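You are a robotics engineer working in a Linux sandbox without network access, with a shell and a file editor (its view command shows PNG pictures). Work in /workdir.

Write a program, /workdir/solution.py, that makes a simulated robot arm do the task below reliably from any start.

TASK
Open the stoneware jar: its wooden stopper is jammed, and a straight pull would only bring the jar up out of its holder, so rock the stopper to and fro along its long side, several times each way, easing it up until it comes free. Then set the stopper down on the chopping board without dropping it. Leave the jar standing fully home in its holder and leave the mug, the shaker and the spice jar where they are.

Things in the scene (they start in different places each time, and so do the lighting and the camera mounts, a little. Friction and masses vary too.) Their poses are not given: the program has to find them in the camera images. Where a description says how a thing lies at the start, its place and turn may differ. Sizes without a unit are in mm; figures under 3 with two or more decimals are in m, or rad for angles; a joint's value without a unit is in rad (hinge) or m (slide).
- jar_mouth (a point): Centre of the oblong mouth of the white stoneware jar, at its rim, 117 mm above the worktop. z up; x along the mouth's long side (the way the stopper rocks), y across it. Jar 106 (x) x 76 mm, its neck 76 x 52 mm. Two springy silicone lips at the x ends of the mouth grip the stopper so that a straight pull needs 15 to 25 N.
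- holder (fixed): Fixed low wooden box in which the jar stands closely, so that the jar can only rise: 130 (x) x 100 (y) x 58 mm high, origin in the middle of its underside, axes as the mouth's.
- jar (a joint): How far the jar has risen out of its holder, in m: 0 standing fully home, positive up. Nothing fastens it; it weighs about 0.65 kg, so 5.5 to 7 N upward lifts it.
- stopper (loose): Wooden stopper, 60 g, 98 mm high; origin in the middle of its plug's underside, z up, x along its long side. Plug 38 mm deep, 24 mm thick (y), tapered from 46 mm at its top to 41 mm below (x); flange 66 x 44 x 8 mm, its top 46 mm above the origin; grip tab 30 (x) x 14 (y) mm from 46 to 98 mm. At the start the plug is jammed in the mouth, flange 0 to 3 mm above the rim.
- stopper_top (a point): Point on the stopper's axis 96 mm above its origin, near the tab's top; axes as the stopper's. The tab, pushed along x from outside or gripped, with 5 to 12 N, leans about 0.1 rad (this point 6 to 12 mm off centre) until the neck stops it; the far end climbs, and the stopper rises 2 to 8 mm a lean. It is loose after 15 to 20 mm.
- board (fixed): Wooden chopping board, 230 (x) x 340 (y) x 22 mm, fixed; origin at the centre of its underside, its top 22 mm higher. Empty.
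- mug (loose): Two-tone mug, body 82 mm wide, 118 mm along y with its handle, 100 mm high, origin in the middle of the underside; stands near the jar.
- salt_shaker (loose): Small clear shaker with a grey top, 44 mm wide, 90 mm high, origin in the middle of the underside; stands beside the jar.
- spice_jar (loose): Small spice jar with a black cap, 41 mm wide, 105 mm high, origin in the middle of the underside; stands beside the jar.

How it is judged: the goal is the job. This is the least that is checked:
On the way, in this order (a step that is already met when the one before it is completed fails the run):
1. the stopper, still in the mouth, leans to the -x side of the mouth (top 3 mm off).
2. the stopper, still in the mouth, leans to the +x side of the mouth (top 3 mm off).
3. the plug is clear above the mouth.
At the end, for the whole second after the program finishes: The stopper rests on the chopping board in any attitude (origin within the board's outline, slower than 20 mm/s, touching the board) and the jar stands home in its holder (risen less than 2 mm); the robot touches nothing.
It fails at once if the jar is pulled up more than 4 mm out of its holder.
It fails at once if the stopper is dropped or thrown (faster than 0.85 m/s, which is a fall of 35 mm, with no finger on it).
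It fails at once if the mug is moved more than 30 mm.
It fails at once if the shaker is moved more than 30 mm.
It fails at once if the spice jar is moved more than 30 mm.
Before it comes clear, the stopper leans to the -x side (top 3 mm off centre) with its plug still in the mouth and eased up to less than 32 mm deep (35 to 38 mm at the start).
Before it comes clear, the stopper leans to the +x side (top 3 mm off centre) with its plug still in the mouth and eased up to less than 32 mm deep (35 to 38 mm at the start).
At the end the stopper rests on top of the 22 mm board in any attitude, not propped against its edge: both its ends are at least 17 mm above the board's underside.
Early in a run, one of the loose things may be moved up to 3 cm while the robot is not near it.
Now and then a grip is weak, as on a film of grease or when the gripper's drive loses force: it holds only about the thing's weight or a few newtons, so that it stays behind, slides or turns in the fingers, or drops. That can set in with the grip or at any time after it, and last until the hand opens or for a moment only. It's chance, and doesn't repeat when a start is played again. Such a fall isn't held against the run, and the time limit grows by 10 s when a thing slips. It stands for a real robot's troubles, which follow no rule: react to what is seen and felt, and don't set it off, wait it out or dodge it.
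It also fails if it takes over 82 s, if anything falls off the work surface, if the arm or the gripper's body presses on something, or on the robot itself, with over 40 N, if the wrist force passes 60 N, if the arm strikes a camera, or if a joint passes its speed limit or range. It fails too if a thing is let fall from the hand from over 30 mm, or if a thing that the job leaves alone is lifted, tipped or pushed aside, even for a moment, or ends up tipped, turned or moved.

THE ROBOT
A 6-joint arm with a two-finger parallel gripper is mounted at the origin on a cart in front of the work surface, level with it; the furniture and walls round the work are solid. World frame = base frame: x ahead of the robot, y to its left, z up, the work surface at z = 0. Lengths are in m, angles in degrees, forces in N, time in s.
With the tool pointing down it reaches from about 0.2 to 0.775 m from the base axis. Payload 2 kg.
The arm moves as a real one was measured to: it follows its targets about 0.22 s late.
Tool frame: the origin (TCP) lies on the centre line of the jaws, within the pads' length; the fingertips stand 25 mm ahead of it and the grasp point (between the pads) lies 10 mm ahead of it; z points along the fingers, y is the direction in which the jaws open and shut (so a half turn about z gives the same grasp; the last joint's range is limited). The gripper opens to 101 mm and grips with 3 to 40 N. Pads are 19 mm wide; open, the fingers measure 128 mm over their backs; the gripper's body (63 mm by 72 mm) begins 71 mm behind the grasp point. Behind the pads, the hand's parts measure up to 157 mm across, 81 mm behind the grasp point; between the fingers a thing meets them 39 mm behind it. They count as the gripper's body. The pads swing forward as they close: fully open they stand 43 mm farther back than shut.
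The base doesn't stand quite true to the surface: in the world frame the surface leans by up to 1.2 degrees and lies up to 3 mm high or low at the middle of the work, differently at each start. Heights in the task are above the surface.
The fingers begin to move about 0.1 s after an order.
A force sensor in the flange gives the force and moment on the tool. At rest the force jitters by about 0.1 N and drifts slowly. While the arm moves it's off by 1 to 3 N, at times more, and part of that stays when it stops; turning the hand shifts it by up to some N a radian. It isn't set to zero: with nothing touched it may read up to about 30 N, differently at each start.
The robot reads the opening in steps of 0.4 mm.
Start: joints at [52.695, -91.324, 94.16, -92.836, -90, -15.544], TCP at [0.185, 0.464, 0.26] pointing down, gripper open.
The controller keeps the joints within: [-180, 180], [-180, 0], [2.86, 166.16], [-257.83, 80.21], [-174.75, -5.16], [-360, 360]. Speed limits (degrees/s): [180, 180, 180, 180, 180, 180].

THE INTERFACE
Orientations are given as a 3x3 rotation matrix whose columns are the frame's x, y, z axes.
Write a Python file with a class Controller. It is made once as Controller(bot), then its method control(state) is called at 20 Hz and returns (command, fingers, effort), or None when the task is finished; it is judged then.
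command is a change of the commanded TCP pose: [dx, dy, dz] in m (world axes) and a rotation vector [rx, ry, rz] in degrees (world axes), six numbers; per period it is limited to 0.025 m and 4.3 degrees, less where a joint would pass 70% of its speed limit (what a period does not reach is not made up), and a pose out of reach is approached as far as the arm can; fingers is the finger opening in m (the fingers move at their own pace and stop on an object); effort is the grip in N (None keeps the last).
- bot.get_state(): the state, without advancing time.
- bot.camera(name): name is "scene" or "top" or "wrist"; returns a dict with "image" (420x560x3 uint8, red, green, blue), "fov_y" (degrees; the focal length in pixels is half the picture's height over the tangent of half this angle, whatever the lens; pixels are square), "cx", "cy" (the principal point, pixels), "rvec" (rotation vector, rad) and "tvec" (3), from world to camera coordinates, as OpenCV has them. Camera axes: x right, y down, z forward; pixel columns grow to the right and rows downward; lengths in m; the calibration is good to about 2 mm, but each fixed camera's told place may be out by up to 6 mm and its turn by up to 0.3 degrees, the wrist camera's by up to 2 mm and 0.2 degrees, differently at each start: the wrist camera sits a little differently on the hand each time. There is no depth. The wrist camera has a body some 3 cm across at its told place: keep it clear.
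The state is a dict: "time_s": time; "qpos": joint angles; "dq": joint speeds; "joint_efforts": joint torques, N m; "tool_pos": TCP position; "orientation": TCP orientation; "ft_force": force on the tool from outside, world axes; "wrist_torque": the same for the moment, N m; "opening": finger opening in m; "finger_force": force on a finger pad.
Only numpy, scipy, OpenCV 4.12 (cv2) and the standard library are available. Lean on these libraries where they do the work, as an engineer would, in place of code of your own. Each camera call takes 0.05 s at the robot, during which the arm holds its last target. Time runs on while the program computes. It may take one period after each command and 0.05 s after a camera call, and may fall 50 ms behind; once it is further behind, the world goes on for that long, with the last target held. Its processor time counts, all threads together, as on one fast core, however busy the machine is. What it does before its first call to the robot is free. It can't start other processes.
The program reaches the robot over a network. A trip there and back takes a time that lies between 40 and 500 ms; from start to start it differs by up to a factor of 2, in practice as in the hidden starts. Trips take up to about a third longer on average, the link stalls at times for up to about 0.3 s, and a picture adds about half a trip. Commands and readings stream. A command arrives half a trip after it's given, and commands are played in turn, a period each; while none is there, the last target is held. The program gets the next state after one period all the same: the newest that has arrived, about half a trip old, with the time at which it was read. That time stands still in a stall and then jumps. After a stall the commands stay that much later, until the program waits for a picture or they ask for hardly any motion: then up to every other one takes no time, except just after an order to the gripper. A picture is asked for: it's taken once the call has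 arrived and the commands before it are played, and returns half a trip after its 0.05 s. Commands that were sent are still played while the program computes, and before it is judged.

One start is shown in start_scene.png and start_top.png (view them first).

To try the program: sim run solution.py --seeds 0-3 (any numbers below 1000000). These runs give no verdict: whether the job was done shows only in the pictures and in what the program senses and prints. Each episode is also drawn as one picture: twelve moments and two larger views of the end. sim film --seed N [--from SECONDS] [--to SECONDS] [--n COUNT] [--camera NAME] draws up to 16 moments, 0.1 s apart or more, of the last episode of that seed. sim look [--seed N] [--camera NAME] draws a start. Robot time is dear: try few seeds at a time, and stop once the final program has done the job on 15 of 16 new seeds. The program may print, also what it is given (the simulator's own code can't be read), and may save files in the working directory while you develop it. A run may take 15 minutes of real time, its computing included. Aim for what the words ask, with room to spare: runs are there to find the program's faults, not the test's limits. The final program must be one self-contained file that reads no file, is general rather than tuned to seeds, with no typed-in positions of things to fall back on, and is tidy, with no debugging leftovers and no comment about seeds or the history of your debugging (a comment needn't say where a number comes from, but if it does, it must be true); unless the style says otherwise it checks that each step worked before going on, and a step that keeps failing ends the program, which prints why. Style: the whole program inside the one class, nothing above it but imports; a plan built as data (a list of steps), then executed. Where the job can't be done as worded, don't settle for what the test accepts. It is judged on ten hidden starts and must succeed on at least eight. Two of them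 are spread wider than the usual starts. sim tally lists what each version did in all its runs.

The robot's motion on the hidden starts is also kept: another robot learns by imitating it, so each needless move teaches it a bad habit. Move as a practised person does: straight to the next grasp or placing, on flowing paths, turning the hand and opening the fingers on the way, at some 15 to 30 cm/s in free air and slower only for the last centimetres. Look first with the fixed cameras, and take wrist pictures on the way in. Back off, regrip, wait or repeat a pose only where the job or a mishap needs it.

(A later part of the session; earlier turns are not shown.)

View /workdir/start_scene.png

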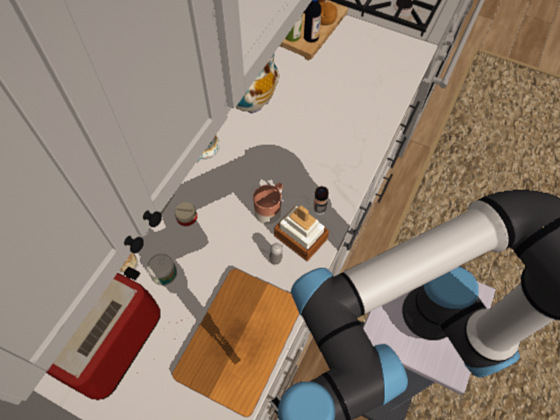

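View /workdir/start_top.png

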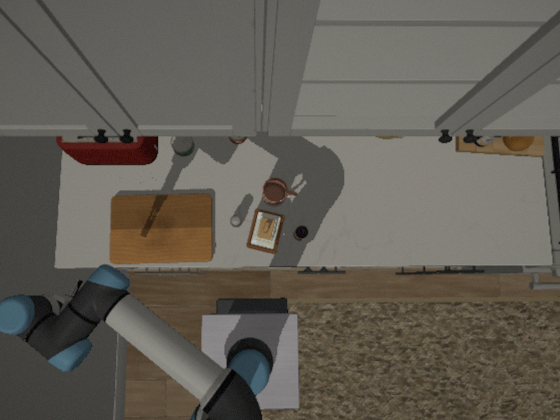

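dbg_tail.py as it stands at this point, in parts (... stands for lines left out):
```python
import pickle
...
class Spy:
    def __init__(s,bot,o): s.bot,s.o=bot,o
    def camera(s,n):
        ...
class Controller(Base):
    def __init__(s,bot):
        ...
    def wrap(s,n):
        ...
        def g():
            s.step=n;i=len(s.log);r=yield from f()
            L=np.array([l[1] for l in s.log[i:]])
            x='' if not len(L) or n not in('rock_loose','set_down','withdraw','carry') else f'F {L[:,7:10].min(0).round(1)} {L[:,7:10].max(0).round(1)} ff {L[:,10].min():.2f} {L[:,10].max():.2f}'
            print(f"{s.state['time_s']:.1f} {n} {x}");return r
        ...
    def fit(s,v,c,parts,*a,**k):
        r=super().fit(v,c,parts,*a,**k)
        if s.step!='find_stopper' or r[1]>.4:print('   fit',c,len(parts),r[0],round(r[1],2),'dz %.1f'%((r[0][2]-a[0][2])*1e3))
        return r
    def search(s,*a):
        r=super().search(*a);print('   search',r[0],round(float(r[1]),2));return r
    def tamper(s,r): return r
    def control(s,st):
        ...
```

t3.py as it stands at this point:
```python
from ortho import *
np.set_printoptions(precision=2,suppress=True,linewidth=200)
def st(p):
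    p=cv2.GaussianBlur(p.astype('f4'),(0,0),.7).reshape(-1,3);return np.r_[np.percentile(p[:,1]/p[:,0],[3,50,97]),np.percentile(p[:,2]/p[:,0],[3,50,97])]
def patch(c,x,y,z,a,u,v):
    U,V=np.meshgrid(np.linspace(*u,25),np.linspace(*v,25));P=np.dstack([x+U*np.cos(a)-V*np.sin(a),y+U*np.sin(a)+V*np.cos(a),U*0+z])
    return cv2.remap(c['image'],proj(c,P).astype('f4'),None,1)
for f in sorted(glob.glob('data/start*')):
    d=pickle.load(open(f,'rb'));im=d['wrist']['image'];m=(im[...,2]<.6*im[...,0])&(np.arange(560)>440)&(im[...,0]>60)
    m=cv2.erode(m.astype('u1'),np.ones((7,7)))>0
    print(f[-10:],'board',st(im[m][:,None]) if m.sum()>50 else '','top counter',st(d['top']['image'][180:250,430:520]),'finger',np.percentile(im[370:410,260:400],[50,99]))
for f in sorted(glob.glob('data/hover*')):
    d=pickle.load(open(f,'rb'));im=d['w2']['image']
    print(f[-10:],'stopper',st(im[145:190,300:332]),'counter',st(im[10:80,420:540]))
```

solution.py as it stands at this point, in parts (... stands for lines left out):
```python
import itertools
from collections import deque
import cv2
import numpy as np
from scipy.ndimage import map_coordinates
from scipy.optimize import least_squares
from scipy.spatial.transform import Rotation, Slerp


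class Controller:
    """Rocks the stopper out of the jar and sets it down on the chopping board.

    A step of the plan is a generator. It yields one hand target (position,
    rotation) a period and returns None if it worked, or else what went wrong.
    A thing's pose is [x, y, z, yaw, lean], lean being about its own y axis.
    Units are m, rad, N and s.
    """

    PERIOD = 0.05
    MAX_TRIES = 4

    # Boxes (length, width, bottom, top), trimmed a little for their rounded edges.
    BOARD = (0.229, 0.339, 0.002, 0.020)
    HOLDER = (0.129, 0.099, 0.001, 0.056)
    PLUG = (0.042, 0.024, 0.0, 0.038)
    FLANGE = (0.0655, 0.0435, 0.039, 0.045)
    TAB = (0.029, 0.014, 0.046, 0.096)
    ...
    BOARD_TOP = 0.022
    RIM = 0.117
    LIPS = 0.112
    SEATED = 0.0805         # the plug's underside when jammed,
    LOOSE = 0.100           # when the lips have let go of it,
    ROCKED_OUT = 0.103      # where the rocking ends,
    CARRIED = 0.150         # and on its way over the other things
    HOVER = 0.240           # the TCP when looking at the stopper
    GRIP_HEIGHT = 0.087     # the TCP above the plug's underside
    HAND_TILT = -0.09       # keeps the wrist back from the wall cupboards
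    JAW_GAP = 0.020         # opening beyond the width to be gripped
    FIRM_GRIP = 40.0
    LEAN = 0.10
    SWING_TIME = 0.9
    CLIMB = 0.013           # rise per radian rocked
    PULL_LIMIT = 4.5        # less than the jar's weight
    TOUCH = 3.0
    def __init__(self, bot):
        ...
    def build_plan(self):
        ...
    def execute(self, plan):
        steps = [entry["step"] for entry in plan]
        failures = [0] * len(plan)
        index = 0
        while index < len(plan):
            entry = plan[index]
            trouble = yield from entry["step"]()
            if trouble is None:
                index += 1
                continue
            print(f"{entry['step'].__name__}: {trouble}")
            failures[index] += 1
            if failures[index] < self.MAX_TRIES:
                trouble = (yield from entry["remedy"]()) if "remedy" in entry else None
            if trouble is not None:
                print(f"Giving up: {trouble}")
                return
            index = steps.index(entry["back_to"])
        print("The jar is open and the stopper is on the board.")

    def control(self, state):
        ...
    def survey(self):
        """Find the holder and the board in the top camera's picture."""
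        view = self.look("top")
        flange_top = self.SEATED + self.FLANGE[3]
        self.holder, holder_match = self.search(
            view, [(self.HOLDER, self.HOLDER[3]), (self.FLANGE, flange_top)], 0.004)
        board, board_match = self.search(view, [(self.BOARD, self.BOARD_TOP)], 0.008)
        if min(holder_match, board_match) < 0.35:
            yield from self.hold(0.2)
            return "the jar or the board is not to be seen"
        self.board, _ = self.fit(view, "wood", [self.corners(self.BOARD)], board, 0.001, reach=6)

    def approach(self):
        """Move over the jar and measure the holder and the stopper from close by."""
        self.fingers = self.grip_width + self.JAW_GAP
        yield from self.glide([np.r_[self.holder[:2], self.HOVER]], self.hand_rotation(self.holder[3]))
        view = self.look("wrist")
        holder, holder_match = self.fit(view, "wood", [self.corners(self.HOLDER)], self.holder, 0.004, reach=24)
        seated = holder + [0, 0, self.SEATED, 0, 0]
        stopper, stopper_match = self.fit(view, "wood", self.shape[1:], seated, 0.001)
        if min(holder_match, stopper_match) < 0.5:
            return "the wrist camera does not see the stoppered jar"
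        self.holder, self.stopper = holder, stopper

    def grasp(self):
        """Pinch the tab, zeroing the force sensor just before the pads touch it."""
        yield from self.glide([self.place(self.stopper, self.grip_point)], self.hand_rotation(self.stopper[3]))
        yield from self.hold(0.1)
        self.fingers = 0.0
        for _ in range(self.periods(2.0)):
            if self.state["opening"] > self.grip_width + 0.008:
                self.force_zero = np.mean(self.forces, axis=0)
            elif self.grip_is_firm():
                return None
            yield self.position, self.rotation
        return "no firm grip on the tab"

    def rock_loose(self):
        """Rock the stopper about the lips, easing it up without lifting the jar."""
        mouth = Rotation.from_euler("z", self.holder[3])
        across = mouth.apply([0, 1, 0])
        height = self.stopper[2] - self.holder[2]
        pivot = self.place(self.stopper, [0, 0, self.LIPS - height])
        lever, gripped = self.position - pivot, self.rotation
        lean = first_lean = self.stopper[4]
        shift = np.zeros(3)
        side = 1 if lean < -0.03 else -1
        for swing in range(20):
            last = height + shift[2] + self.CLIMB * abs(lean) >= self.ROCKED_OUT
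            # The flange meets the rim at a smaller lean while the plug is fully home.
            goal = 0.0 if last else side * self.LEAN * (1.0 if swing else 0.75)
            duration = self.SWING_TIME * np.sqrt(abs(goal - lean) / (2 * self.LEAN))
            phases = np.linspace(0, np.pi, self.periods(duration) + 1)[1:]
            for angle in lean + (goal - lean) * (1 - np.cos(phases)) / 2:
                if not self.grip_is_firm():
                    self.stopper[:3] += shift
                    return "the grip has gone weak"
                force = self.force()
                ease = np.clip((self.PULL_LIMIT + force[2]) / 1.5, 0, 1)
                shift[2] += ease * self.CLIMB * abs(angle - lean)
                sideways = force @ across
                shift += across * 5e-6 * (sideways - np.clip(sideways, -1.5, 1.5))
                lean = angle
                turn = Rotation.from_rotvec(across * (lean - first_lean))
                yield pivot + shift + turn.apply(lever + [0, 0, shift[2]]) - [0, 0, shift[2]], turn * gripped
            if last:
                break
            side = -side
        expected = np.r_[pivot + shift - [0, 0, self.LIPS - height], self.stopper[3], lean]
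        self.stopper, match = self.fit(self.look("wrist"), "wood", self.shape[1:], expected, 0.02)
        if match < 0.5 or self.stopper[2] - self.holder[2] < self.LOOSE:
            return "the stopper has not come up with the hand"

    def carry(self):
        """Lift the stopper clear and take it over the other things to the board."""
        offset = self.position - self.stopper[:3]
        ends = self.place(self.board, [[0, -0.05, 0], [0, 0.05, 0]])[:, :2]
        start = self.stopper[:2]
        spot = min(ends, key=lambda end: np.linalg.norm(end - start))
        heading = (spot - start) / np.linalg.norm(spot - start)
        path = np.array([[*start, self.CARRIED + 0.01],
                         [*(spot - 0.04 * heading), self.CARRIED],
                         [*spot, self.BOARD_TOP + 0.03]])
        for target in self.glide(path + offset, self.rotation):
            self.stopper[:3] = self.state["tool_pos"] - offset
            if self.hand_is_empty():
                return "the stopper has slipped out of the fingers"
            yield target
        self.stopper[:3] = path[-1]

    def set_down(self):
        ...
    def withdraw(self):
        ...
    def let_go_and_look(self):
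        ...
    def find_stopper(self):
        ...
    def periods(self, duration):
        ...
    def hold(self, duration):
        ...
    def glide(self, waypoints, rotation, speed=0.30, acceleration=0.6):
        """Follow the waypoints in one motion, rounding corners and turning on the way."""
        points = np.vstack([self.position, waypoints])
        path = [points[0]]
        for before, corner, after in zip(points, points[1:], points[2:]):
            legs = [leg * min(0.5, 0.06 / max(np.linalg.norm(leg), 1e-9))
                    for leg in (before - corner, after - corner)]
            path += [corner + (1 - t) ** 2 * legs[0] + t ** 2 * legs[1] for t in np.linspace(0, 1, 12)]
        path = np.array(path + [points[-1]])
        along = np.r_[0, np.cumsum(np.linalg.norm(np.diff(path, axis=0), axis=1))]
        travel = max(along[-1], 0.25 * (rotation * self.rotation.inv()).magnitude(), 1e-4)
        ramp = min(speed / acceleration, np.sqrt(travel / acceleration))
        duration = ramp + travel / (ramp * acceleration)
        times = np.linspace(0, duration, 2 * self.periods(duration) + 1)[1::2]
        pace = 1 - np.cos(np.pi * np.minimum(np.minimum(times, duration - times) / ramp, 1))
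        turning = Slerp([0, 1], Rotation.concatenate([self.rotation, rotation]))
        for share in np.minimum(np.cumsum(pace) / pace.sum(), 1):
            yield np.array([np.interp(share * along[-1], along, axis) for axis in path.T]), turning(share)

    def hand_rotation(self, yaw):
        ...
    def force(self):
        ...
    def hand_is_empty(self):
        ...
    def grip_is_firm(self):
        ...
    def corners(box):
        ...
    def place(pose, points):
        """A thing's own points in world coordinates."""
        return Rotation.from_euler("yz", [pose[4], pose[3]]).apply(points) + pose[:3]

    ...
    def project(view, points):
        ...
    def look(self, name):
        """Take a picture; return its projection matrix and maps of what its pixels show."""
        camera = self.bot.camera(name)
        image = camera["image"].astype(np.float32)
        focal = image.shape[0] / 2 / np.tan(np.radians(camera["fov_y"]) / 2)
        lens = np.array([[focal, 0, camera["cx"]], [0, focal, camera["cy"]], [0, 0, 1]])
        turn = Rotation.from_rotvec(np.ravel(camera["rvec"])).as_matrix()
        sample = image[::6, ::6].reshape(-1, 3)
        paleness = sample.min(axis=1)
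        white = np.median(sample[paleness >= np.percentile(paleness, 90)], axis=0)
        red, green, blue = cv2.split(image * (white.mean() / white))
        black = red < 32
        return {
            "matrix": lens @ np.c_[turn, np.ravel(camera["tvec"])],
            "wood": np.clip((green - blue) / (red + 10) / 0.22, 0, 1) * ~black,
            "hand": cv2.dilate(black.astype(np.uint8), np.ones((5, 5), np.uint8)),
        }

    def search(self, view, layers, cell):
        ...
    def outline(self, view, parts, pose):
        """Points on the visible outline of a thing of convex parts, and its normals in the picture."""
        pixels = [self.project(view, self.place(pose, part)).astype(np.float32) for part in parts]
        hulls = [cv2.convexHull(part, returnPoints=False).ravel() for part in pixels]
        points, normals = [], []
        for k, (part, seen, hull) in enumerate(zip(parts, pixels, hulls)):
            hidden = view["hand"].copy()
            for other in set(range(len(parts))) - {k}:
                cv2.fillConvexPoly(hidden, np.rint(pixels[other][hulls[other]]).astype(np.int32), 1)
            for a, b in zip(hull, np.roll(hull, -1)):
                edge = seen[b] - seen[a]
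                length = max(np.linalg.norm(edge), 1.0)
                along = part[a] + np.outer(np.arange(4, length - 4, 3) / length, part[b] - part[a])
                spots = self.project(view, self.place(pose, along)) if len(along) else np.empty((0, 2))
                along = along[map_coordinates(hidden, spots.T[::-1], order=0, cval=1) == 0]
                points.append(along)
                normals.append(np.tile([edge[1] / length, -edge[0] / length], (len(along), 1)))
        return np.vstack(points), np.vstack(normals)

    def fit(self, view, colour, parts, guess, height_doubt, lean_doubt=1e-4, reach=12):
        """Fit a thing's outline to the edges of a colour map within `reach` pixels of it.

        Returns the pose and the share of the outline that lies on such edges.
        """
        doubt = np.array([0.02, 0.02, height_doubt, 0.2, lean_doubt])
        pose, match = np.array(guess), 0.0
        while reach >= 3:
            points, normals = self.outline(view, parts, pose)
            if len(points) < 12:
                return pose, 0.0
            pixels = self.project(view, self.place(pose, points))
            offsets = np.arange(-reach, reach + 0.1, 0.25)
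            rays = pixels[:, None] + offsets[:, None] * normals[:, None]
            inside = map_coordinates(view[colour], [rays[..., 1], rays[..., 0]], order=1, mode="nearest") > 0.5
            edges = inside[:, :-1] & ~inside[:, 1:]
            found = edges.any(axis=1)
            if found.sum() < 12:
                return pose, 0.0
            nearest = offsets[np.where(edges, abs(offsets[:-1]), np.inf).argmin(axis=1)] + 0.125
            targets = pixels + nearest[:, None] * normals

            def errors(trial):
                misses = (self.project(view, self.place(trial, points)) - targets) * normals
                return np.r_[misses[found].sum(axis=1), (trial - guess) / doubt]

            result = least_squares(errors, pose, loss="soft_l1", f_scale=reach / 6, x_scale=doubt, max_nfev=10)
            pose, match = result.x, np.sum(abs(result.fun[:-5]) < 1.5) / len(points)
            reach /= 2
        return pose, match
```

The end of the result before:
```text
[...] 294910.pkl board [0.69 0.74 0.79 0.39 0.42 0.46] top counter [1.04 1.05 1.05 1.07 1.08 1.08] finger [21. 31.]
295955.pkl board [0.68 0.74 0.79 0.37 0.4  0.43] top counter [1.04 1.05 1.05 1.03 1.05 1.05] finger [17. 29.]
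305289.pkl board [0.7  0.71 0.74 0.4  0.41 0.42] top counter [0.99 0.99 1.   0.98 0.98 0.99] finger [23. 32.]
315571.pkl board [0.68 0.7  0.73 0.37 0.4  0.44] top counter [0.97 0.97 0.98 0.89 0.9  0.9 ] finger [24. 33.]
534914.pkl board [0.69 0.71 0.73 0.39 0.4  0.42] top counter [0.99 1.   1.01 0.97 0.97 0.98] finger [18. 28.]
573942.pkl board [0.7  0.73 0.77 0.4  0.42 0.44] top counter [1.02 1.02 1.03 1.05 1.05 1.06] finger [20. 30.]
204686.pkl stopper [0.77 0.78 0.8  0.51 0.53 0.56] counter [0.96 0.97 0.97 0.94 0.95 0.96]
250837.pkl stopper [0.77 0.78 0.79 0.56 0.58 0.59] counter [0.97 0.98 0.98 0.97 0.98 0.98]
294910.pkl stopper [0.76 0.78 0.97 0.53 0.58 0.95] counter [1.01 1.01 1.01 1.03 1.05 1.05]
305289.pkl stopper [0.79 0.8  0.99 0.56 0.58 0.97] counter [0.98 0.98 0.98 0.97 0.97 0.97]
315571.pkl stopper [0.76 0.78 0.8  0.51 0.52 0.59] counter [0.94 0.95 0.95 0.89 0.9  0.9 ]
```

```bash
cd /workdir; cat > solution.py <<'E'
import itertools
from collections import deque

import cv2
import numpy as np
from scipy.ndimage import map_coordinates
from scipy.optimize import least_squares
from scipy.spatial.transform import Rotation, Slerp


class Controller:
    """Rocks the stopper out of the jar and sets it down on the chopping board.

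    A step of the plan is a generator. It yields one hand target (position,
    rotation) a period and returns None if it worked, or else what went wrong.
    A thing's pose is [x, y, z, yaw, lean], the lean being about its own y axis.
    Units are m, rad, N and s.
    """

    PERIOD = 0.05
    MAX_TRIES = 6

    # Boxes (length, width, bottom, top), trimmed a little for their rounded edges.
    BOARD = (0.230, 0.340, 0.002, 0.020)
    HOLDER = (0.129, 0.099, 0.001, 0.056)
    PLUG = (0.042, 0.024, 0.0, 0.038)
    FLANGE = (0.0655, 0.0435, 0.039, 0.045)
    TAB = (0.029, 0.014, 0.046, 0.096)

    # Heights above the worktop.
    BOARD_TOP = 0.022
    LIPS = 0.112
    RIM = 0.117
    SEATED = 0.0805         # the plug's underside when jammed,
    LOOSE = 0.099           # when the lips have let go of it,
    ROCKED_OUT = 0.103      # when the rocking ends,
    CARRIED = 0.150         # and on its way over the other things
    HOVER = 0.240           # the TCP when looking at the stopper,
    LOOKOUT = 0.275         # and when searching for it, under the wall cupboards

    GRIP_HEIGHT = 0.087     # the TCP above the plug's underside
    HAND_TILT = -0.09       # keeps the wrist back from the wall cupboards
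    JAW_GAP = 0.020         # opening beyond the width to be gripped
    WIDE_OPEN = 0.100
    GRIP_FORCE = 40.0

    LEAN = 0.10
    SWING_TIME = 0.9
    MAX_SWINGS = 16
    CLIMB = 0.015           # rise per radian rocked
    PULL_LIMIT = 5.0        # less than the jar's weight
    TOUCH_FORCE = 3.0
    TOUCH_SPEED = 0.003

    def __init__(self, bot):
        self.bot = bot
        self.state = None
        self.position = self.rotation = self.fingers = None
        self.forces = deque(maxlen=3)
        self.force_zero = np.zeros(3)
        self.hand_camera = None
        self.board = self.holder = self.stopper = None
        self.rests_on = "jar"
        self.upright = [self.corners(box) for box in (self.PLUG, self.FLANGE, self.TAB)]
        self.shape, self.grip_width = self.upright, self.TAB[1]
        self.run = self.execute(self.build_plan())

    # ------------------------------------------------------------------ plan

    def build_plan(self):
        """Each step has a remedy for its failure and a step to resume from after that.

        It is skipped if the stopper was last found resting on one of `skip_on`.
        """
        fields = ("step", "remedy", "resume", "skip_on")
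        return [dict(zip(fields, row)) for row in (
            (self.survey, None, self.survey, ()),
            (self.approach, None, self.approach, ()),
            (self.grasp, self.let_go_and_look, self.grasp, ("board",)),
            (self.rock_loose, self.let_go_and_look, self.grasp, ("board", "something else")),
            (self.carry, self.find_stopper, self.grasp, ("board",)),
            (self.set_down, self.find_stopper, self.grasp, ("board",)),
            (self.withdraw, self.find_stopper, self.grasp, ("board",)),
        )]

    def execute(self, plan):
        steps = [entry["step"] for entry in plan]
        failures = [0] * len(plan)
        index = 0
        while index < len(plan):
            entry = plan[index]
            trouble = None if self.rests_on in entry["skip_on"] else (yield from entry["step"]())
            if trouble is None:
                index += 1
                continue
            print(f"{entry['step'].__name__}: {trouble}")
            failures[index] += 1
            if failures[index] < self.MAX_TRIES:
                trouble = (yield from entry["remedy"]()) if entry["remedy"] else None
            if trouble is not None:
                print(f"Giving up: {trouble}")
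                return
            index = steps.index(entry["resume"])
        print("The jar is open and the stopper is on the board.")

    def control(self, state):
        self.state = state
        self.forces.append(np.array(state["ft_force"]))
        if self.position is None:
            self.position = np.array(state["tool_pos"])
            self.rotation = Rotation.from_matrix(state["orientation"])
            self.fingers = state["opening"]
        target = next(self.run, None)
        if target is None:
            return None
        position, rotation = target
        turn = (rotation * self.rotation.inv()).as_rotvec(degrees=True)
        command = np.r_[position - self.position, turn]
        self.position, self.rotation = position, rotation
        return command, self.fingers, self.GRIP_FORCE

    # ----------------------------------------------------------------- steps

    def survey(self):
        """Find the holder and the board from above, and note how the wrist camera sits."""
        view = self.look("top")
        self.hand_camera = self.look("wrist")["matrix"] @ self.hand_frame()
        self.holder, jar_match = self.search(view, self.jar_layers(), 0.004)
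        board, board_match = self.search(view, [(self.BOARD, self.BOARD_TOP)], 0.008)
        if min(jar_match, board_match) < 0.35:
            yield from self.hold(0.2)
            return "the jar or the board is not to be seen"
        self.board, _ = self.fit(view, "wood", [self.corners(self.BOARD)], board, 0.001, reach=6)

    def approach(self):
        """Move over the jar and measure the holder and the stopper from close by."""
        self.fingers = self.grip_width + self.JAW_GAP
        yield from self.glide([np.r_[self.holder[:2], self.HOVER]], self.hand_rotation(self.holder[3]))
        view = self.look("wrist")
        holder, _ = self.search(view, self.jar_layers(), 0.002, near=self.holder)
        holder, holder_match = self.fit(view, "wood", [self.corners(self.HOLDER)], holder, 0.004, reach=6)
        seated = holder + [0, 0, self.SEATED, 0, 0]
        stopper, stopper_match = self.fit(view, "wood", self.shape, seated, 0.0002)
        if min(holder_match, stopper_match) < 0.5 or abs(holder[2]) > 0.015:
            return "the wrist camera does not see the stoppered jar"
        stopper[2] = seated[2]
        self.holder, self.stopper = holder, stopper

    def grasp(self):
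        """Pinch the tab, zeroing the force sensor just before the pads touch it."""
        self.fingers = self.grip_width + self.JAW_GAP
        yield from self.glide([self.grip_point()], self.hand_rotation(self.stopper[3]))
        yield from self.hold(0.15)
        self.fingers = 0.0
        for target in self.hold(1.5):
            if self.state["opening"] > self.grip_width + 0.008:
                self.force_zero = np.mean(self.forces, axis=0)
            elif self.grip_is_firm():
                return None
            yield target
        return "no firm grip on the tab"

    def rock_loose(self):
        """Rock the stopper about the lips, easing it up without lifting the jar."""
        across = Rotation.from_euler("z", self.holder[3]).apply([0, 1, 0])
        height = self.stopper[2] - self.holder[2]
        pivot = self.place(self.stopper, [0, 0, self.LIPS - height])
        to_hand, to_plug, gripped = self.position - pivot, self.stopper[:3] - pivot, self.rotation
        lean = first_lean = self.stopper[4]
        shift = np.zeros(3)
        side = 1 if lean < -0.03 else -1
        for swing in range(self.MAX_SWINGS + 1):
            risen = height + shift[2] + self.CLIMB * abs(lean) >= self.ROCKED_OUT
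            last = (risen and swing >= 2) or swing == self.MAX_SWINGS
            # The flange meets the rim at a smaller lean while the plug is fully home.
            goal = 0.0 if last else side * self.LEAN * (1.0 if swing else 0.75)
            duration = self.SWING_TIME * np.sqrt(abs(goal - lean) / (2 * self.LEAN))
            phases = np.linspace(0, np.pi, self.periods(duration) + 1)[1:]
            for angle in lean + (goal - lean) * (1 - np.cos(phases)) / 2:
                if not self.grip_is_firm():
                    return "the grip has gone weak"
                pull, sideways = -self.force()[2], self.force() @ across
                shift[2] += np.clip((self.PULL_LIMIT - pull) / 1.5, 0, 1) * self.CLIMB * abs(angle - lean)
                # Giving way to a sideways load keeps the plug from rubbing on the neck.
                shift += across * 5e-6 * (sideways - np.clip(sideways, -1.5, 1.5))
                lean = angle
                turn = Rotation.from_rotvec(across * (lean - first_lean))
                self.stopper = np.r_[pivot + turn.apply(to_plug + shift), self.stopper[3], lean]
                yield pivot + turn.apply(to_hand + shift), turn * gripped
            if last:
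                break
            side = -side
        if not self.see_in_hand(self.look("wrist")) or self.stopper[2] - self.holder[2] < self.LOOSE:
            return "the stopper has not come up with the hand"

    def carry(self):
        """Lift the stopper clear and take it over the other things to the board's nearer half."""
        start = self.stopper[:2].copy()
        spot = min(self.place(self.board, [[0, -0.05, 0], [0, 0.05, 0]])[:, :2],
                   key=lambda half: np.linalg.norm(half - start))
        heading = (spot - start) / np.linalg.norm(spot - start)
        path = np.array([[*start, self.CARRIED + 0.01],
                         [*(spot - 0.04 * heading), self.CARRIED],
                         [*spot, self.BOARD_TOP + 0.025]])
        to_stopper = self.stopper[:3] - self.position
        for target in self.glide(path + self.position - [*start, self.underside()], self.rotation):
            if self.hand_is_empty():
                self.stopper[:3] = self.state["tool_pos"] + to_stopper
                return "the stopper has slipped out of the fingers"
            yield target
        self.stopper[:3] = self.position + to_stopper

    def set_down(self):
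        """Measure the gap to the board and close it, slowing down, until the board is felt."""
        view = self.look("wrist")
        board, match = self.fit(view, "wood", [self.corners(self.BOARD)], self.board, 0.006, reach=24)
        if match > 0.4 and abs(board[2]) < 0.015:
            self.board = board
        self.see_in_hand(view)
        landing = self.position[2] - self.underside() + self.board[2] + self.BOARD_TOP
        self.force_zero = np.mean(self.forces, axis=0)
        speed = 0.0
        while self.position[2] > landing - 0.015:
            if self.hand_is_empty():
                return "the stopper has slipped out of the fingers"
            gap, push = self.state["tool_pos"][2] - landing, self.force()[2]
            # The sensor is less exact at speed, and a weak grip slides before it is felt.
            felt = push > self.TOUCH_FORCE * (1 if gap < 0.005 else 2.5)
            if felt or (gap < -0.003 and not self.grip_is_firm()):
                return None
            if gap > 0.005:
                self.force_zero += 0.3 * self.force()
            speed = min(speed + 0.02, max(self.TOUCH_SPEED, 4 * (self.position[2] - landing - 0.001)))
            self.stopper[2] -= speed * self.PERIOD
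            yield self.position - [0, 0, speed * self.PERIOD], self.rotation
        return "the board is not felt under the stopper"

    def withdraw(self):
        """Stop pressing, let go, rise clear of the tab and see that the stopper has stayed."""
        self.fingers = self.grip_width + 2 * self.JAW_GAP
        yield np.r_[self.position[:2], self.state["tool_pos"][2]], self.rotation
        yield from self.hold(0.15)
        yield from self.glide([self.position + [0, 0, 0.08]], self.rotation)
        view = self.look("wrist")
        _, match = self.fit(view, "stopper", self.shape, self.stopper, 0.004, 0.05, reach=24)
        if match < 0.4 and not (self.recognise(view) and self.rests_on == "board"):
            return "the stopper is not seen on the board"

    # -------------------------------------------------------------- remedies

    def let_go_and_look(self):
        """Open the hand and see how the stopper sits, ready for a fresh grip."""
        self.fingers = self.grip_width + self.JAW_GAP
        yield from self.hold(0.5)
        stopper, match = self.fit(self.look("wrist"), "stopper", self.shape, self.stopper, 0.02, 0.1, reach=24)
        if match < 0.6:
            return (yield from self.find_stopper())
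        self.stopper = stopper

    def find_stopper(self):
        """Search for the stopper from above, then look at it again from straight over it."""
        if self.fingers == 0 and not self.hand_is_empty():
            return "the stopper is still in the hand and cannot be set down"
        self.fingers = self.WIDE_OPEN
        rotation = self.hand_rotation(self.holder[3])
        for place in (self.stopper, self.holder, self.board):
            lookout = np.r_[place[:2] - rotation.apply([0.05, 0, 0])[:2], self.LOOKOUT]
            rise = [np.r_[self.position[:2], self.HOVER]] if self.position[2] < self.RIM + 0.08 else []
            yield from self.glide(rise + [lookout], rotation)
            if self.recognise(self.look("wrist")):
                break
        else:
            return "the stopper is nowhere to be seen"
        if self.rests_on == "board":
            return None
        yield from self.glide([np.r_[self.grip_point()[:2], self.HOVER]], self.hand_rotation(self.stopper[3]))
        if not self.recognise(self.look("wrist")):
            return "it is not clear how the stopper lies"
        if self.grip_point()[2] < self.RIM and self.within(self.holder, self.HOLDER, self.grip_point(), 0.02):
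            return "the stopper lies too near the jar to be picked up"

    # ------------------------------------------------------- motion and touch

    def periods(self, duration):
        return max(1, round(duration / self.PERIOD))

    def hold(self, duration):
        for _ in range(self.periods(duration)):
            yield self.position, self.rotation

    def glide(self, waypoints, rotation, speed=0.30, acceleration=0.6):
        """Follow the waypoints in one motion, rounding corners and turning on the way."""
        points = np.vstack([self.position, waypoints])
        path = [points[0]]
        for before, corner, after in zip(points, points[1:], points[2:]):
            legs = [leg * min(0.5, 0.06 / max(np.linalg.norm(leg), 1e-9))
                    for leg in (before - corner, after - corner)]
            path += [corner + (1 - t) ** 2 * legs[0] + t ** 2 * legs[1] for t in np.linspace(0, 1, 12)]
        path = np.array(path + [points[-1]])
        along = np.r_[0, np.cumsum(np.linalg.norm(np.diff(path, axis=0), axis=1))]
        travel = max(along[-1], 0.25 * (rotation * self.rotation.inv()).magnitude(), 1e-4)
        ramp = min(speed / acceleration, np.sqrt(travel / acceleration))
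        duration = ramp + travel / (ramp * acceleration)
        times = np.linspace(0, duration, 2 * self.periods(duration) + 1)[1::2]
        pace = 1 - np.cos(np.pi * np.minimum(np.minimum(times, duration - times) / ramp, 1))
        turning = Slerp([0, 1], Rotation.concatenate([self.rotation, rotation]))
        for share in np.minimum(np.cumsum(pace) / pace.sum(), 1):
            yield np.array([np.interp(share * along[-1], along, axis) for axis in path.T]), turning(share)

    def hand_rotation(self, yaw):
        return Rotation.from_euler("xyz", [np.pi, self.HAND_TILT, yaw])

    def hand_frame(self):
        return np.vstack([np.c_[self.rotation.as_matrix(), self.position], [0, 0, 0, 1]])

    def force(self):
        return np.mean(self.forces, axis=0) - self.force_zero

    def hand_is_empty(self):
        return self.state["opening"] < self.TAB[1] / 2

    def grip_is_firm(self):
        return not self.hand_is_empty() and self.state["finger_force"] > 0.65 * self.GRIP_FORCE

    # -------------------------------------------------------------- geometry

    @staticmethod
    def corners(box):
        length, width, bottom, top = box
        return np.array(list(itertools.product((-length / 2, length / 2), (-width / 2, width / 2), (bottom, top))))

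    @staticmethod
    def place(pose, points):
        """A thing's own points in world coordinates."""
        return points @ Rotation.from_euler("yz", [pose[4], pose[3]]).as_matrix().T + pose[:3]

    @staticmethod
    def within(pose, box, points, margin):
        """Whether the points all lie over a box, its outline widened by the margin."""
        local = Rotation.from_euler("z", -pose[3]).apply(points - pose[:3])
        return np.all(abs(local[..., :2]) < np.array(box[:2]) / 2 + margin)

    def jar_layers(self):
        return [(self.HOLDER, self.HOLDER[3]), (self.FLANGE, self.SEATED + self.FLANGE[3])]

    def underside(self):
        return self.place(self.stopper, np.vstack(self.shape))[:, 2].min()

    def grip_point(self):
        """Where the TCP goes to grip the tab, the fingertips clear of what the stopper lies on."""
        if self.shape is self.upright:
            return self.place(self.stopper, [0, 0, self.GRIP_HEIGHT])
        tab = self.place(self.stopper, self.shape[2].mean(axis=0))
        return np.r_[tab[:2], max(tab[2] + 0.01, self.underside() + 0.033)]

    def attitudes(self):
        """The ways in which the stopper can rest, as (shape, lean, width of the tab along y)."""
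        yield self.upright, 0.0, self.TAB[1]
        for way in (-1, 1):
            for roll, width, leans in ((90, self.TAB[0], (-0.25, 0.25)), (0, self.TAB[1], (-0.3,))):
                turn = Rotation.from_euler("zy", [roll, 90 * way], degrees=True)
                for lean in leans:
                    yield [turn.apply(part) for part in self.upright], way * lean, width

    # ---------------------------------------------------------------- vision

    @staticmethod
    def project(view, points):
        seen = points @ view["matrix"][:, :3].T + view["matrix"][:, 3]
        return seen[..., :2] / seen[..., 2:]

    @staticmethod
    def unproject(view, contour, height):
        """A contour of the picture as it would lie on a level plane."""
        matrix = view["matrix"]
        plane = np.c_[matrix[:, :2], matrix[:, 2] * height + matrix[:, 3]]
        return cv2.perspectiveTransform(contour.astype(np.float32), np.linalg.inv(plane))

    def look(self, name):
        """Take a picture; return its projection matrix and maps of what its pixels show.

        The maps pass 0.5 on any wood, on the stopper's paler wood and on the black hand.
        """
        camera = self.bot.camera(name)
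        image = camera["image"].astype(np.float32)
        focal = image.shape[0] / 2 / np.tan(np.radians(camera["fov_y"]) / 2)
        lens = np.array([[focal, 0, camera["cx"]], [0, focal, camera["cy"]], [0, 0, 1]])
        turn = Rotation.from_rotvec(np.ravel(camera["rvec"])).as_matrix()
        sample = image[::6, ::6].reshape(-1, 3)
        whiteness = sample.min(axis=1)
        white = np.median(sample[whiteness >= np.percentile(whiteness, 90)], axis=0)
        image *= np.sqrt(white.mean() / white)
        red, green, blue = cv2.split(cv2.GaussianBlur(image, (3, 3), 0))
        black = (red < 38) & (name == "wrist")
        wood = np.clip((image[..., 0] - image[..., 2]) / (image[..., 0] + 10) / 0.42, 0, 1) * ~black
        pale = 0.5 + ((green + blue) / np.maximum(red, 1) - 1.24) / 0.1
        yellow = green - blue > 0.38 * (red - blue)
        stopper = np.clip(np.minimum(wood, pale), 0, 1) * (yellow | (wood < 0.5))
        return {
            "matrix": lens @ np.c_[turn, np.ravel(camera["tvec"])],
            "wood": wood,
            "stopper": cv2.morphologyEx(stopper, cv2.MORPH_OPEN, np.ones((3, 3), np.uint8)),
            "hand": cv2.dilate(black.astype(np.uint8), np.ones((7, 7), np.uint8)),
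        }

    def search(self, view, layers, cell, near=None):
        """Find a stack of wooden rectangles, given as (box, height), near a pose or anywhere in reach."""
        if near is None:
            x, y = np.mgrid[0.2:0.78:cell, -0.7:0.7:cell]
            yaws = np.radians(np.arange(-90, 90, 6))
        else:
            x, y = np.mgrid[-0.12:0.12:cell, -0.12:0.12:cell] + near[:2, None, None]
            yaws = near[3] + np.radians(np.arange(-9, 10, 3))
        plans = []
        for _, height in layers:
            pixels = self.project(view, np.dstack([x, y, np.full_like(x, height)]))
            plans.append(cv2.remap(view["wood"], pixels.astype(np.float32), None, cv2.INTER_LINEAR))
        best_pose, best_match = None, -np.inf
        for yaw in yaws:
            match = 0
            for plan, (box, _) in zip(plans, layers):
                size = int(np.hypot(*box[:2]) / 2 / cell) + 5
                u, v = np.mgrid[-size:size + 1, -size:size + 1] * cell
                beyond = np.maximum(abs(u * np.cos(yaw) + v * np.sin(yaw)) - box[0] / 2,
                                    abs(v * np.cos(yaw) - u * np.sin(yaw)) - box[1] / 2) / cell
                inside, outside = abs(beyond + 1.5) < 1.5, abs(beyond - 1.5) < 1.5
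                kernel = (inside / inside.sum() - outside / outside.sum()) / len(layers)
                match += cv2.filter2D(plan, -1, kernel, borderType=cv2.BORDER_CONSTANT)
            peak = np.unravel_index(match.argmax(), match.shape)
            if match[peak] > best_match:
                best_pose, best_match = np.array([x[peak], y[peak], 0, yaw, 0]), match[peak]
        return best_pose, best_match

    def outline(self, view, parts, pose):
        """Points on the visible outline of a thing of convex parts, and its normals in the picture."""
        pixels = [self.project(view, self.place(pose, part)).astype(np.float32) for part in parts]
        hulls = [cv2.convexHull(part, returnPoints=False).ravel() for part in pixels]
        points, normals = [], []
        for k, (part, seen, hull) in enumerate(zip(parts, pixels, hulls)):
            hidden = view["hand"].copy()
            for other in set(range(len(parts))) - {k}:
                cv2.fillConvexPoly(hidden, np.rint(pixels[other][hulls[other]]).astype(np.int32), 1)
            for a, b in zip(hull, np.roll(hull, -1)):
                edge = seen[b] - seen[a]
                length = max(np.linalg.norm(edge), 1.0)
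                normal = np.array([edge[1], -edge[0]]) / length
                along = part[a] + np.outer(np.arange(4, length - 4, 3) / length, part[b] - part[a])
                beside = self.project(view, self.place(pose, along)) + 2 * normal
                along = along[map_coordinates(hidden, beside.T[::-1], order=0, cval=1) == 0]
                points.append(along)
                normals.append(np.tile(normal, (len(along), 1)))
        return np.vstack(points), np.vstack(normals)

    def fit(self, view, colour, parts, guess, height_doubt, lean_doubt=1e-4, reach=12):
        """Fit a thing's outline to the edges of a colour map within `reach` pixels of it.

        Returns the pose and the share of the outline that lies on such edges.
        """
        doubt = np.array([0.02, 0.02, height_doubt, 0.2, lean_doubt])
        pose, match = np.array(guess), 0.0
        while reach >= 3:
            points, normals = self.outline(view, parts, pose)
            pixels = self.project(view, self.place(pose, points))
            offsets = np.arange(-reach, reach + 0.1, 0.25)
            rays = pixels[:, None] + offsets[:, None] * normals[:, None]
            inside = map_coordinates(view[colour], [rays[..., 1], rays[..., 0]], order=1, mode="nearest") > 0.5
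            edges = inside[:, :-1] & ~inside[:, 1:]
            found = edges.any(axis=1)
            if found.sum() < 12:
                return pose, 0.0
            nearest = offsets[np.where(edges, abs(offsets[:-1]), np.inf).argmin(axis=1)] + 0.125
            targets = pixels + nearest[:, None] * normals

            def errors(trial):
                misses = (self.project(view, self.place(trial, points)) - targets) * normals
                return np.r_[misses[found].sum(axis=1), (trial - guess) / doubt]

            loss = "soft_l1" if reach > 6 else "cauchy"
            result = least_squares(errors, pose, loss=loss, f_scale=reach / 4, x_scale=doubt, max_nfev=8)
            pose, match = result.x, np.sum(abs(result.fun[:-len(doubt)]) < 1.5) / len(points)
            reach /= 2
        return pose, match

    def see_in_hand(self, view):
        """Measure where the held stopper will be once the hand has caught up with its target."""
        view = dict(view, matrix=self.hand_camera @ np.linalg.inv(self.hand_frame()))
        stopper, match = self.fit(view, "stopper", self.shape, self.stopper, 0.01, 0.05, reach=24)
        if match > 0.6:
            self.stopper = stopper
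        return match > 0.6

    def patches(self, view):
        """Patches of the stopper's colour and about its size, as (centre, yaw, height of the support)."""
        mask = cv2.morphologyEx((view["stopper"] > 0.5).astype(np.uint8), cv2.MORPH_OPEN, np.ones((5, 5), np.uint8))
        supports = ((self.holder, self.FLANGE, 0.02, self.RIM),
                    (self.board, self.BOARD, 0.0, self.BOARD_TOP),
                    (self.holder, self.HOLDER, np.inf, 0.0))
        for contour in cv2.findContours(mask, cv2.RETR_EXTERNAL, cv2.CHAIN_APPROX_SIMPLE)[0]:
            for pose, box, margin, height in supports:
                patch = cv2.moments(self.unproject(view, contour, pose[2] + height + 0.03))
                if not 0.0012 < patch["m00"] < 0.0065:
                    continue
                centre = np.array([patch["m10"], patch["m01"], 0]) / patch["m00"]
                if self.within(pose, box, centre, margin):
                    yield centre, np.arctan2(2 * patch["mu11"], patch["mu20"] - patch["mu02"]) / 2, pose[2] + height
                    break

    def recognise(self, view):
        """Find the stopper in any attitude, and note what it rests on. Returns whether it was seen."""
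        candidates = []
        for (centre, yaw, support), (shape, lean, width) in itertools.product(self.patches(view), self.attitudes()):
            guess = np.array([0, 0, 0, yaw, lean])
            points = self.place(guess, np.vstack(shape))
            guess[:3] = *(centre - points.mean(axis=0))[:2], support - points[:, 2].min()
            if shape is self.upright and support > self.SEATED:
                guess = self.holder + [0, 0, (self.SEATED + self.LOOSE) / 2, 0, 0]
            pose, match = self.fit(view, "stopper", shape, guess, 0.004, 0.1)
            if match > 0.6 and abs(pose[2] - guess[2]) < 0.03:
                candidates.append((match, pose, shape, width))
        if not candidates:
            return False
        _, self.stopper, self.shape, self.grip_width = max(candidates, key=lambda candidate: candidate[0])
        if self.within(self.board, self.BOARD, self.place(self.stopper, np.vstack(self.shape)), 0.0):
            self.rests_on = "board"
        elif self.shape is self.upright and self.within(self.holder, self.PLUG, self.stopper[:3], 0.0):
            self.rests_on = "jar"
        else:
            self.rests_on = "something else"
        return True
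E
sed -i "s/def search(s,\*a):/def search(s,*a,**k):/; s/r=super().search(\*a);print.*/r=super().search(*a,**k);print('   search %.2f'%r[1],end='');return r/" dbg_tail.py
python3 - <<'E'
s=open('dbg_tail.py').read()
s=s.replace("            print(f\"{s.state","            if n=='set_down':x+=' gap at touch %.1f'%(1e3*(s.underside()+s.state['tool_pos'][2]-s.position[2]-s.board[2]-.022))\n            print(f\"{s.state")
open('dbg_tail.py','w').write(s)
E
cat > off.py <<'E'
import pickle,glob,numpy as np,time
from solution import Controller
np.set_printoptions(precision=4,suppress=True,linewidth=200)
class B:
    def camera(s,n):return s.c
b=B();c=Controller(b)
for f in sorted(glob.glob('data/start*')):
    b.c=pickle.load(open(f,'rb'))['top'];v=c.look('top');print(c.search(v,c.jar_layers(),.004),c.search(v,[(c.BOARD,.022)],.008))
for f in sorted(glob.glob('data/hover*')):
    d=pickle.load(open(f,'rb'));b.c=d['w'];v=c.look('wrist');x,y,a=d['co']
    h,m=c.search(v,c.jar_layers(),.002,near=np.array([x,y,0,a,0]));h,q=c.fit(v,'wood',[c.corners(c.HOLDER)],h,.004,reach=6)
    print(m,h,q,c.fit(v,'stopper',c.shape,h+[0,0,.0805,0,0],.01,.05))
for f in sorted(glob.glob('data/run*')):
    for p in pickle.load(open(f,'rb'))[0][2:]:
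        if p['stopper'] is None: continue
        b.c=p['cam'];v=c.look('wrist');c.holder,c.board=p['holder'],p['board'];t=time.time()
        print(p['step'],c.recognise(v),c.stopper,c.rests_on,c.shape is c.upright,time.time()-t)
E
python3 off.py
```

```text
(array([ 0.46  , -0.204 ,  0.    , -0.5236,  0.    ]), np.float32(0.652835)) (array([0.448, 0.276, 0.   , 0.   , 0.   ]), np.float32(0.80949426))
(array([ 0.44  , -0.26  ,  0.    , -0.6283,  0.    ]), np.float32(0.61562717)) (array([0.472 , 0.38  , 0.    , 0.1047, 0.    ]), np.float32(0.7822282))
(array([ 0.492 , -0.108 ,  0.    , -0.5236,  0.    ]), np.float32(0.7064918)) (array([0.472 , 0.38  , 0.    , 0.2094, 0.    ]), np.float32(0.8835184))
(array([ 0.488 , -0.188 ,  0.    , -0.3142,  0.    ]), np.float32(0.6162927)) (array([0.472 , 0.188 , 0.    , 0.1047, 0.    ]), np.float32(0.8674854))
(array([ 0.444 , -0.2   ,  0.    ,  0.1047,  0.    ]), np.float32(0.66310525)) (array([0.448, 0.348, 0.   , 0.   , 0.   ]), np.float32(0.8214422))
(array([ 0.464 , -0.192 ,  0.    ,  0.5236,  0.    ]), np.float32(0.5903933)) (array([0.504 , 0.34  , 0.    , 0.1047, 0.    ]), np.float32(0.78145975))
(array([ 0.476 , -0.056 ,  0.    , -0.3142,  0.    ]), np.float32(0.70976114)) (array([ 0.496 ,  0.3   ,  0.    , -0.1047,  0.    ]), np.float32(0.8749927))
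(array([ 0.464 , -0.228 ,  0.    , -0.1047,  0.    ]), np.float32(0.5571485)) (array([ 0.48  ,  0.404 ,  0.    , -0.2094,  0.    ]), np.float32(0.87837803))
0.71667737 [ 0.4546 -0.2073 -0.0018 -0.4947 -0.    ] 0.8194444444444444 (array([ 0.4526, -0.2078,  0.0742, -0.4965,  0.0133]), np.float64(0.9746835443037974))
0.7261841 [ 0.4352 -0.2609  0.0016 -0.5807 -0.    ] 0.821917808219178 (array([ 0.4336, -0.261 ,  0.079 , -0.5825,  0.0144]), np.float64(0.975609756097561))
0.68572843 [ 0.4981 -0.1082  0.0032 -0.504   0.    ] 0.92 (array([ 0.4977, -0.1075,  0.0805, -0.5023,  0.0103]), np.float64(1.0))
0.68373126 [ 0.4475 -0.1977 -0.0025  0.0941 -0.    ] 0.875 (array([ 0.4444, -0.1984,  0.0751,  0.0916, -0.0056]), np.float64(1.0))
0.6369488 [ 0.4678 -0.2031  0.0025  0.5373  0.    ] 0.8263888888888888 (array([ 0.4679, -0.204 ,  0.0804,  0.5359,  0.0295]), np.float64(1.0))
rock_loose True [ 0.4505 -0.2065  0.1008 -0.4903  0.0712] jar True 0.8297786712646484
let_go_and_look True [ 0.4516 -0.2083  0.0882 -0.4912  0.0091] jar True 0.8392627239227295
let_go_and_look True [ 0.4505 -0.2082  0.0899 -0.49    0.054 ] jar True 0.5736417770385742
rock_loose True [ 0.4506 -0.208   0.102  -0.4939  0.0411] jar True 0.8384804725646973
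set_down False [ 0.4506 -0.208   0.102  -0.4939  0.0411] jar True 0.11409997940063477
withdraw True [ 0.4482  0.223   0.0252 -0.4959  0.0045] board True 0.12334465980529785
let_go_and_look True [ 0.4972 -0.1074  0.0808 -0.4991  0.0138] jar True 0.13895916938781738
rock_loose True [ 0.4981 -0.1079  0.0966 -0.5001 -0.0527] jar True 0.24937009811401367
set_down False [ 0.4981 -0.1079  0.0966 -0.5001 -0.0527] jar True 0.163071870803833
withdraw True [ 0.4816  0.3314  0.0185 -0.4951  0.0181] board True 0.13988208770751953
rock_loose True [ 0.4412 -0.1981  0.0858  0.0948 -0.0103] jar True 0.2847435474395752
set_down True [ 0.442   0.2859  0.0245  0.0877 -0.0281] board True 0.4042074680328369
withdraw True [ 0.4494  0.3011  0.0263  0.1045 -0.0051] board True 0.3848268985748291
```

```bash
cd /workdir; sed -i 's/(0.129, 0.099,/(0.1295, 0.0995,/; s/(0.0655, 0.0435,/(0.0652, 0.0432,/; s/BOARD = (0.230, 0.340,/BOARD = (0.2295, 0.3395,/' solution.py; cat solution.py dbg_tail.py > dbg.py; sim run dbg.py --seeds 0-2; sim run dbg.py --seeds 5-7
```

```text
seed 0: ran (20.12 s, 0.15 s of it while the program computed)
  peaks (forces smoothed over 0.04 s; joint_speed as a share of its limit): {'wrist_N': 18.5, 'joint_speed': 0.31}
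  printed:
    key 250837
       search 0.63   search 0.78   fit wood 1 [0.4682 0.3765 0.009  0.152  0.    ] 1.0 dz 9.0
    0.0 survey 
       search 0.69   fit wood 1 [ 0.4351 -0.2606  0.001  -0.582   0.    ] 1.0 dz 1.0
       fit wood 3 [ 0.4349 -0.2614  0.0815 -0.5811  0.    ] 1.0 dz -0.0
    3.7 approach 
    5.4 grasp 
       fit stopper 3 [ 0.4325 -0.2602  0.1049 -0.5775  0.0457] 0.97 dz 0.1
    12.8 rock_loose F [-1.3 -1.6 -3.7] [3.5 3.8 6.6] ff 34.24 35.89
    16.0 carry F [-1.1 -1.6 -2.8] [3.3 2.4 2.2] ff 35.14 35.15
       fit wood 1 [ 0.4616  0.3786  0.0091  0.1552 -0.    ] 0.83 dz 0.2
       fit stopper 3 [ 0.4767  0.3267  0.0524 -0.5752  0.0614] 0.92 dz 4.5
    17.4 set_down F [-1.7 -1.2 -0.9] [1.  0.9 5.2] ff 35.15 36.09 gap at touch 2.6
       fit stopper 3 [ 0.4786  0.3262  0.0336 -0.5854  0.0205] 1.0 dz 0.5
    18.4 withdraw F [-6.8 -2.6 -2. ] [ 1.2  0.8 16.3] ff 0.00 37.88
    The jar is open and the stopper is on the board.
seed 1: ran (42.1 s, 0.25 s of it while the program computed)
  peaks (forces smoothed over 0.04 s; joint_speed as a share of its limit): {'wrist_N': 5.51, 'joint_speed': 0.29}
  printed:
    key 315571
       search 0.60   search 0.78   fit wood 1 [ 0.5071  0.3436 -0.      0.1255  0.    ] 1.0 dz -0.0
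    0.0 survey 
       search 0.56   fit wood 1 [ 0.4674 -0.2035  0.0003  0.5377  0.    ] 0.77 dz 0.3
       fit wood 3 [ 0.469  -0.2031  0.0808  0.5392  0.    ] 0.89 dz 0.0
    3.7 approach 
    5.5 grasp 
       fit stopper 3 [ 0.4752 -0.1972  0.0773  0.5274 -0.2754] 0.45 dz -26.6
    12.9 rock_loose F [-3.  -3.2 -5.2] [2.7 1.1 6.9] ff 32.37 36.60
    rock_loose: the stopper has not come up with the hand
       fit stopper 3 [ 0.4671 -0.2018  0.094   0.5381  0.0272] 0.9 dz -10.0
    13.8 let_go_and_look 
    15.0 grasp 
       fit stopper 3 [ 0.4698 -0.1986  0.0912  0.5372 -0.1299] 0.53 dz -14.4
    19.0 rock_loose F [-0.5 -2.5 -3.5] [ 2.1 -0.2  2.8] ff 34.45 35.20
    rock_loose: the stopper has not come up with the hand
       fit stopper 3 [ 0.467  -0.2009  0.0945  0.5337  0.0042] 0.91 dz -11.2
    19.9 let_go_and_look 
    21.1 grasp 
       fit stopper 3 [ 0.4692 -0.199   0.094   0.5386 -0.1083] 0.55 dz -11.8
    24.9 rock_loose F [-0.6 -3.4 -2.9] [ 3.3 -0.2  3.1] ff 35.00 36.02
    rock_loose: the stopper has not come up with the hand
       fit stopper 3 [ 0.4668 -0.2007  0.0952  0.5313  0.0072] 0.83 dz -10.6
    25.8 let_go_and_look 
    27.1 grasp 
       fit stopper 3 [ 0.4691 -0.1989  0.0911  0.5337 -0.1112] 0.55 dz -12.5
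    30.1 rock_loose F [-0.  -3.6 -3.6] [ 2.8 -0.7  2.1] ff 35.66 36.63
    rock_loose: the stopper has not come up with the hand
       fit stopper 3 [ 0.4661 -0.2011  0.0973  0.5338  0.0225] 0.75 dz -6.3
    31.0 let_go_and_look 
    32.1 grasp 
       fit stopper 3 [ 0.4826 -0.1903  0.0787  0.5362 -0.4885] 0.39 dz -27.1
    35.2 rock_loose F [-0.6 -6.  -3.1] [ 2.7 -1.5  1.7] ff 29.76 37.11
    rock_loose: the stopper has not come up with the hand
       fit stopper 3 [ 0.4663 -0.2007  0.0977  0.5283  0.0004] 0.76 dz -8.2
    36.1 let_go_and_look 
    37.3 grasp 
       fit stopper 3 [ 0.4687 -0.1991  0.0949  0.5315 -0.1035] 0.59 dz -11.0
    40.3 rock_loose F [-0.2 -4.2 -4.1] [ 3.6 -0.9  1.3] ff 36.58 37.43
    rock_loose: the stopper has not come up with the hand
    Giving up: the stopper has not come up with the hand
seed 2: ran (20.39 s, 0.14 s of it while the program computed)
  peaks (forces smoothed over 0.04 s; joint_speed as a share of its limit): {'wrist_N': 22.16, 'joint_speed': 0.28}
  printed:
    key 204686
       search 0.67   search 0.81   fit wood 1 [ 0.4449  0.2722  0.0087  0.0281 -0.    ] 1.0 dz 8.7
    0.0 survey 
       search 0.68   fit wood 1 [ 0.4543 -0.207  -0.0031 -0.4947  0.    ] 1.0 dz -3.1
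       fit wood 3 [ 0.454  -0.2078  0.0773 -0.4923 -0.    ] 1.0 dz -0.1
    3.6 approach 
    5.4 grasp 
       fit stopper 3 [ 0.4512 -0.2064  0.1003 -0.4894  0.048 ] 0.96 dz -0.1
    12.9 rock_loose F [-3.1 -1.1 -5.7] [5.1 4.2 5.9] ff 34.46 36.47
    15.5 carry F [-1.7 -1.6 -2.9] [2.3 2.9 1.9] ff 35.37 35.39
       fit wood 1 [ 0.4379  0.2723  0.0038  0.0271 -0.    ] 0.88 dz -4.9
       fit stopper 3 [ 0.4463  0.2222  0.0493 -0.4842  0.0576] 0.94 dz 1.3
    17.6 set_down F [-1.3 -0.9 -0.8] [1.3 1.2 4. ] ff 35.38 36.09 gap at touch 1.1
       fit stopper 3 [ 0.4483  0.2212  0.0266 -0.4952  0.0215] 1.0 dz 0.3
    18.5 withdraw F [-8.3 -0.6 -0.1] [ 0.9  1.5 22. ] ff 0.00 38.78
    The jar is open and the stopper is on the board.
seed 0 drawn, picture: /workdir/pics/film_22_0.png
seed 1 drawn, picture: /workdir/pics/film_22_1.png
seed 2 drawn, picture: /workdir/pics/film_22_2.png
3 run
seed 5: ran (24.02 s, 0.09 s of it while the program computed)
  peaks (forces smoothed over 0.04 s; joint_speed as a share of its limit): {'wrist_N': 11.2, 'joint_speed': 0.27}
  printed:
    key 295955
       search 0.63   search 0.87   fit wood 1 [ 0.4752  0.1902 -0.      0.0714  0.    ] 1.0 dz -0.0
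    0.0 survey 
       search 0.66   fit wood 1 [ 0.4922 -0.1883 -0.004  -0.2618  0.    ] 1.0 dz -4.0
       fit wood 3 [ 0.492  -0.1892  0.0764 -0.261  -0.    ] 0.94 dz -0.0
    3.6 approach 
    5.3 grasp 
    6.0 rock_loose F [-0.4  0.9  1. ] [1.9 2.5 6.4] ff 34.52 35.39
    rock_loose: the grip has gone weak
       fit stopper 3 [ 0.4905 -0.1888  0.0743 -0.2611  0.0136] 0.99 dz -3.5
    6.5 let_go_and_look 
    7.8 grasp 
       fit stopper 3 [ 0.4887 -0.1887  0.104  -0.2647  0.0447] 0.88 dz 3.3
    16.2 rock_loose F [-2.2 -1.2 -2.7] [2.4 3.1 6.6] ff 34.60 36.18
    18.6 carry F [-2.3 -2.3 -2.3] [1.8 2.1 2.2] ff 35.28 35.29
       fit wood 1 [ 0.476   0.191   0.003   0.0708 -0.    ] 0.89 dz 3.0
       fit stopper 3 [ 0.4792  0.1402  0.0459 -0.2645  0.0271] 0.93 dz -2.0
    21.3 set_down F [-1.8 -1.5 -1.4] [1.  1.3 3.8] ff 35.28 35.66 gap at touch -1.6
       fit stopper 3 [ 0.4812  0.1391  0.0214 -0.256   0.017 ] 1.0 dz -1.1
    22.3 withdraw F [-1.7 -1.9 -1.8] [ 0.6  1.4 12.1] ff 0.00 37.10
    The jar is open and the stopper is on the board.
seed 6: ran (21.26 s, 0.11 s of it while the program computed)
  peaks (forces smoothed over 0.04 s; joint_speed as a share of its limit): {'wrist_N': 15.49, 'joint_speed': 0.29}
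  printed:
    key 573942
       search 0.57   search 0.88   fit wood 1 [ 0.4827  0.4033  0.0001 -0.2228 -0.    ] 1.0 dz 0.1
    0.0 survey 
       search 0.71   fit wood 1 [ 0.4625 -0.2258  0.0036 -0.1513  0.    ] 0.99 dz 3.6
       fit wood 3 [ 0.4633 -0.2259  0.084  -0.1512  0.    ] 1.0 dz -0.0
    3.6 approach 
    5.4 grasp 
       fit stopper 3 [ 0.4607 -0.2259  0.1073 -0.1526  0.0497] 0.99 dz 0.2
    12.9 rock_loose F [-2.5 -1.4 -4.7] [3.1 3.3 5.1] ff 34.44 36.28
    16.1 carry F [-1.8 -2.2 -2.6] [2.2 2.3 1.8] ff 35.52 35.57
       fit wood 1 [ 0.4819  0.4043  0.0065 -0.2258  0.    ] 0.86 dz 6.4
       fit stopper 3 [ 0.4716  0.3547  0.0484 -0.1529  0.0539] 0.99 dz 0.4
    18.5 set_down F [-1.4 -0.8 -1.1] [1.2 1.1 3.6] ff 35.56 36.05 gap at touch -0.7
       fit stopper 3 [ 0.4733  0.3546  0.0271 -0.1507  0.0248] 1.0 dz -0.1
    19.5 withdraw F [-6.  -1.6 -0.6] [ 0.1  1.2 16.1] ff 0.00 37.97
    The jar is open and the stopper is on the board.
seed 7: ran (20.55 s, 0.13 s of it while the program computed)
  peaks (forces smoothed over 0.04 s; joint_speed as a share of its limit): {'wrist_N': 16.0, 'joint_speed': 0.25}
  printed:
    key 534914
       search 0.72   search 0.87   fit wood 1 [ 0.4984  0.2983  0.0073 -0.0969 -0.    ] 1.0 dz 7.3
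    0.0 survey 
       search 0.72   fit wood 1 [ 0.4723 -0.0569  0.0012 -0.3308  0.    ] 1.0 dz 1.2
       fit wood 3 [ 0.4712 -0.058   0.0791 -0.3307  0.    ] 1.0 dz -2.6
    3.4 approach 
    5.2 grasp 
       fit stopper 3 [ 0.4693 -0.0569  0.1039 -0.3285  0.0433] 0.99 dz -0.9
    12.7 rock_loose F [-9.  -3.5 -5.7] [ 6.1  1.8 16.9] ff 31.36 36.08
    15.2 carry F [-1.3 -1.9 -4. ] [1.9 1.3 2.9] ff 35.22 35.23
       fit wood 1 [ 0.4955  0.2994  0.0083 -0.1005 -0.    ] 0.85 dz 1.0
       fit stopper 3 [ 0.4941  0.2485  0.0477 -0.332   0.0345] 0.97 dz -0.2
    17.7 set_down F [-1.1 -1.1 -1.9] [0.7 0.9 3.5] ff 35.23 35.75 gap at touch -0.8
       fit stopper 3 [ 0.4954  0.2476  0.03   -0.3306  0.015 ] 1.0 dz 1.4
    18.7 withdraw F [-6.  -1.2 -1.2] [ 0.3  1.1 16.1] ff 0.00 37.62
    The jar is open and the stopper is on the board.
seed 5 drawn, picture: /workdir/pics/film_25_5.png
seed 6 drawn, picture: /workdir/pics/film_25_6.png
seed 7 drawn, picture: /workdir/pics/film_25_7.png
3 run
```

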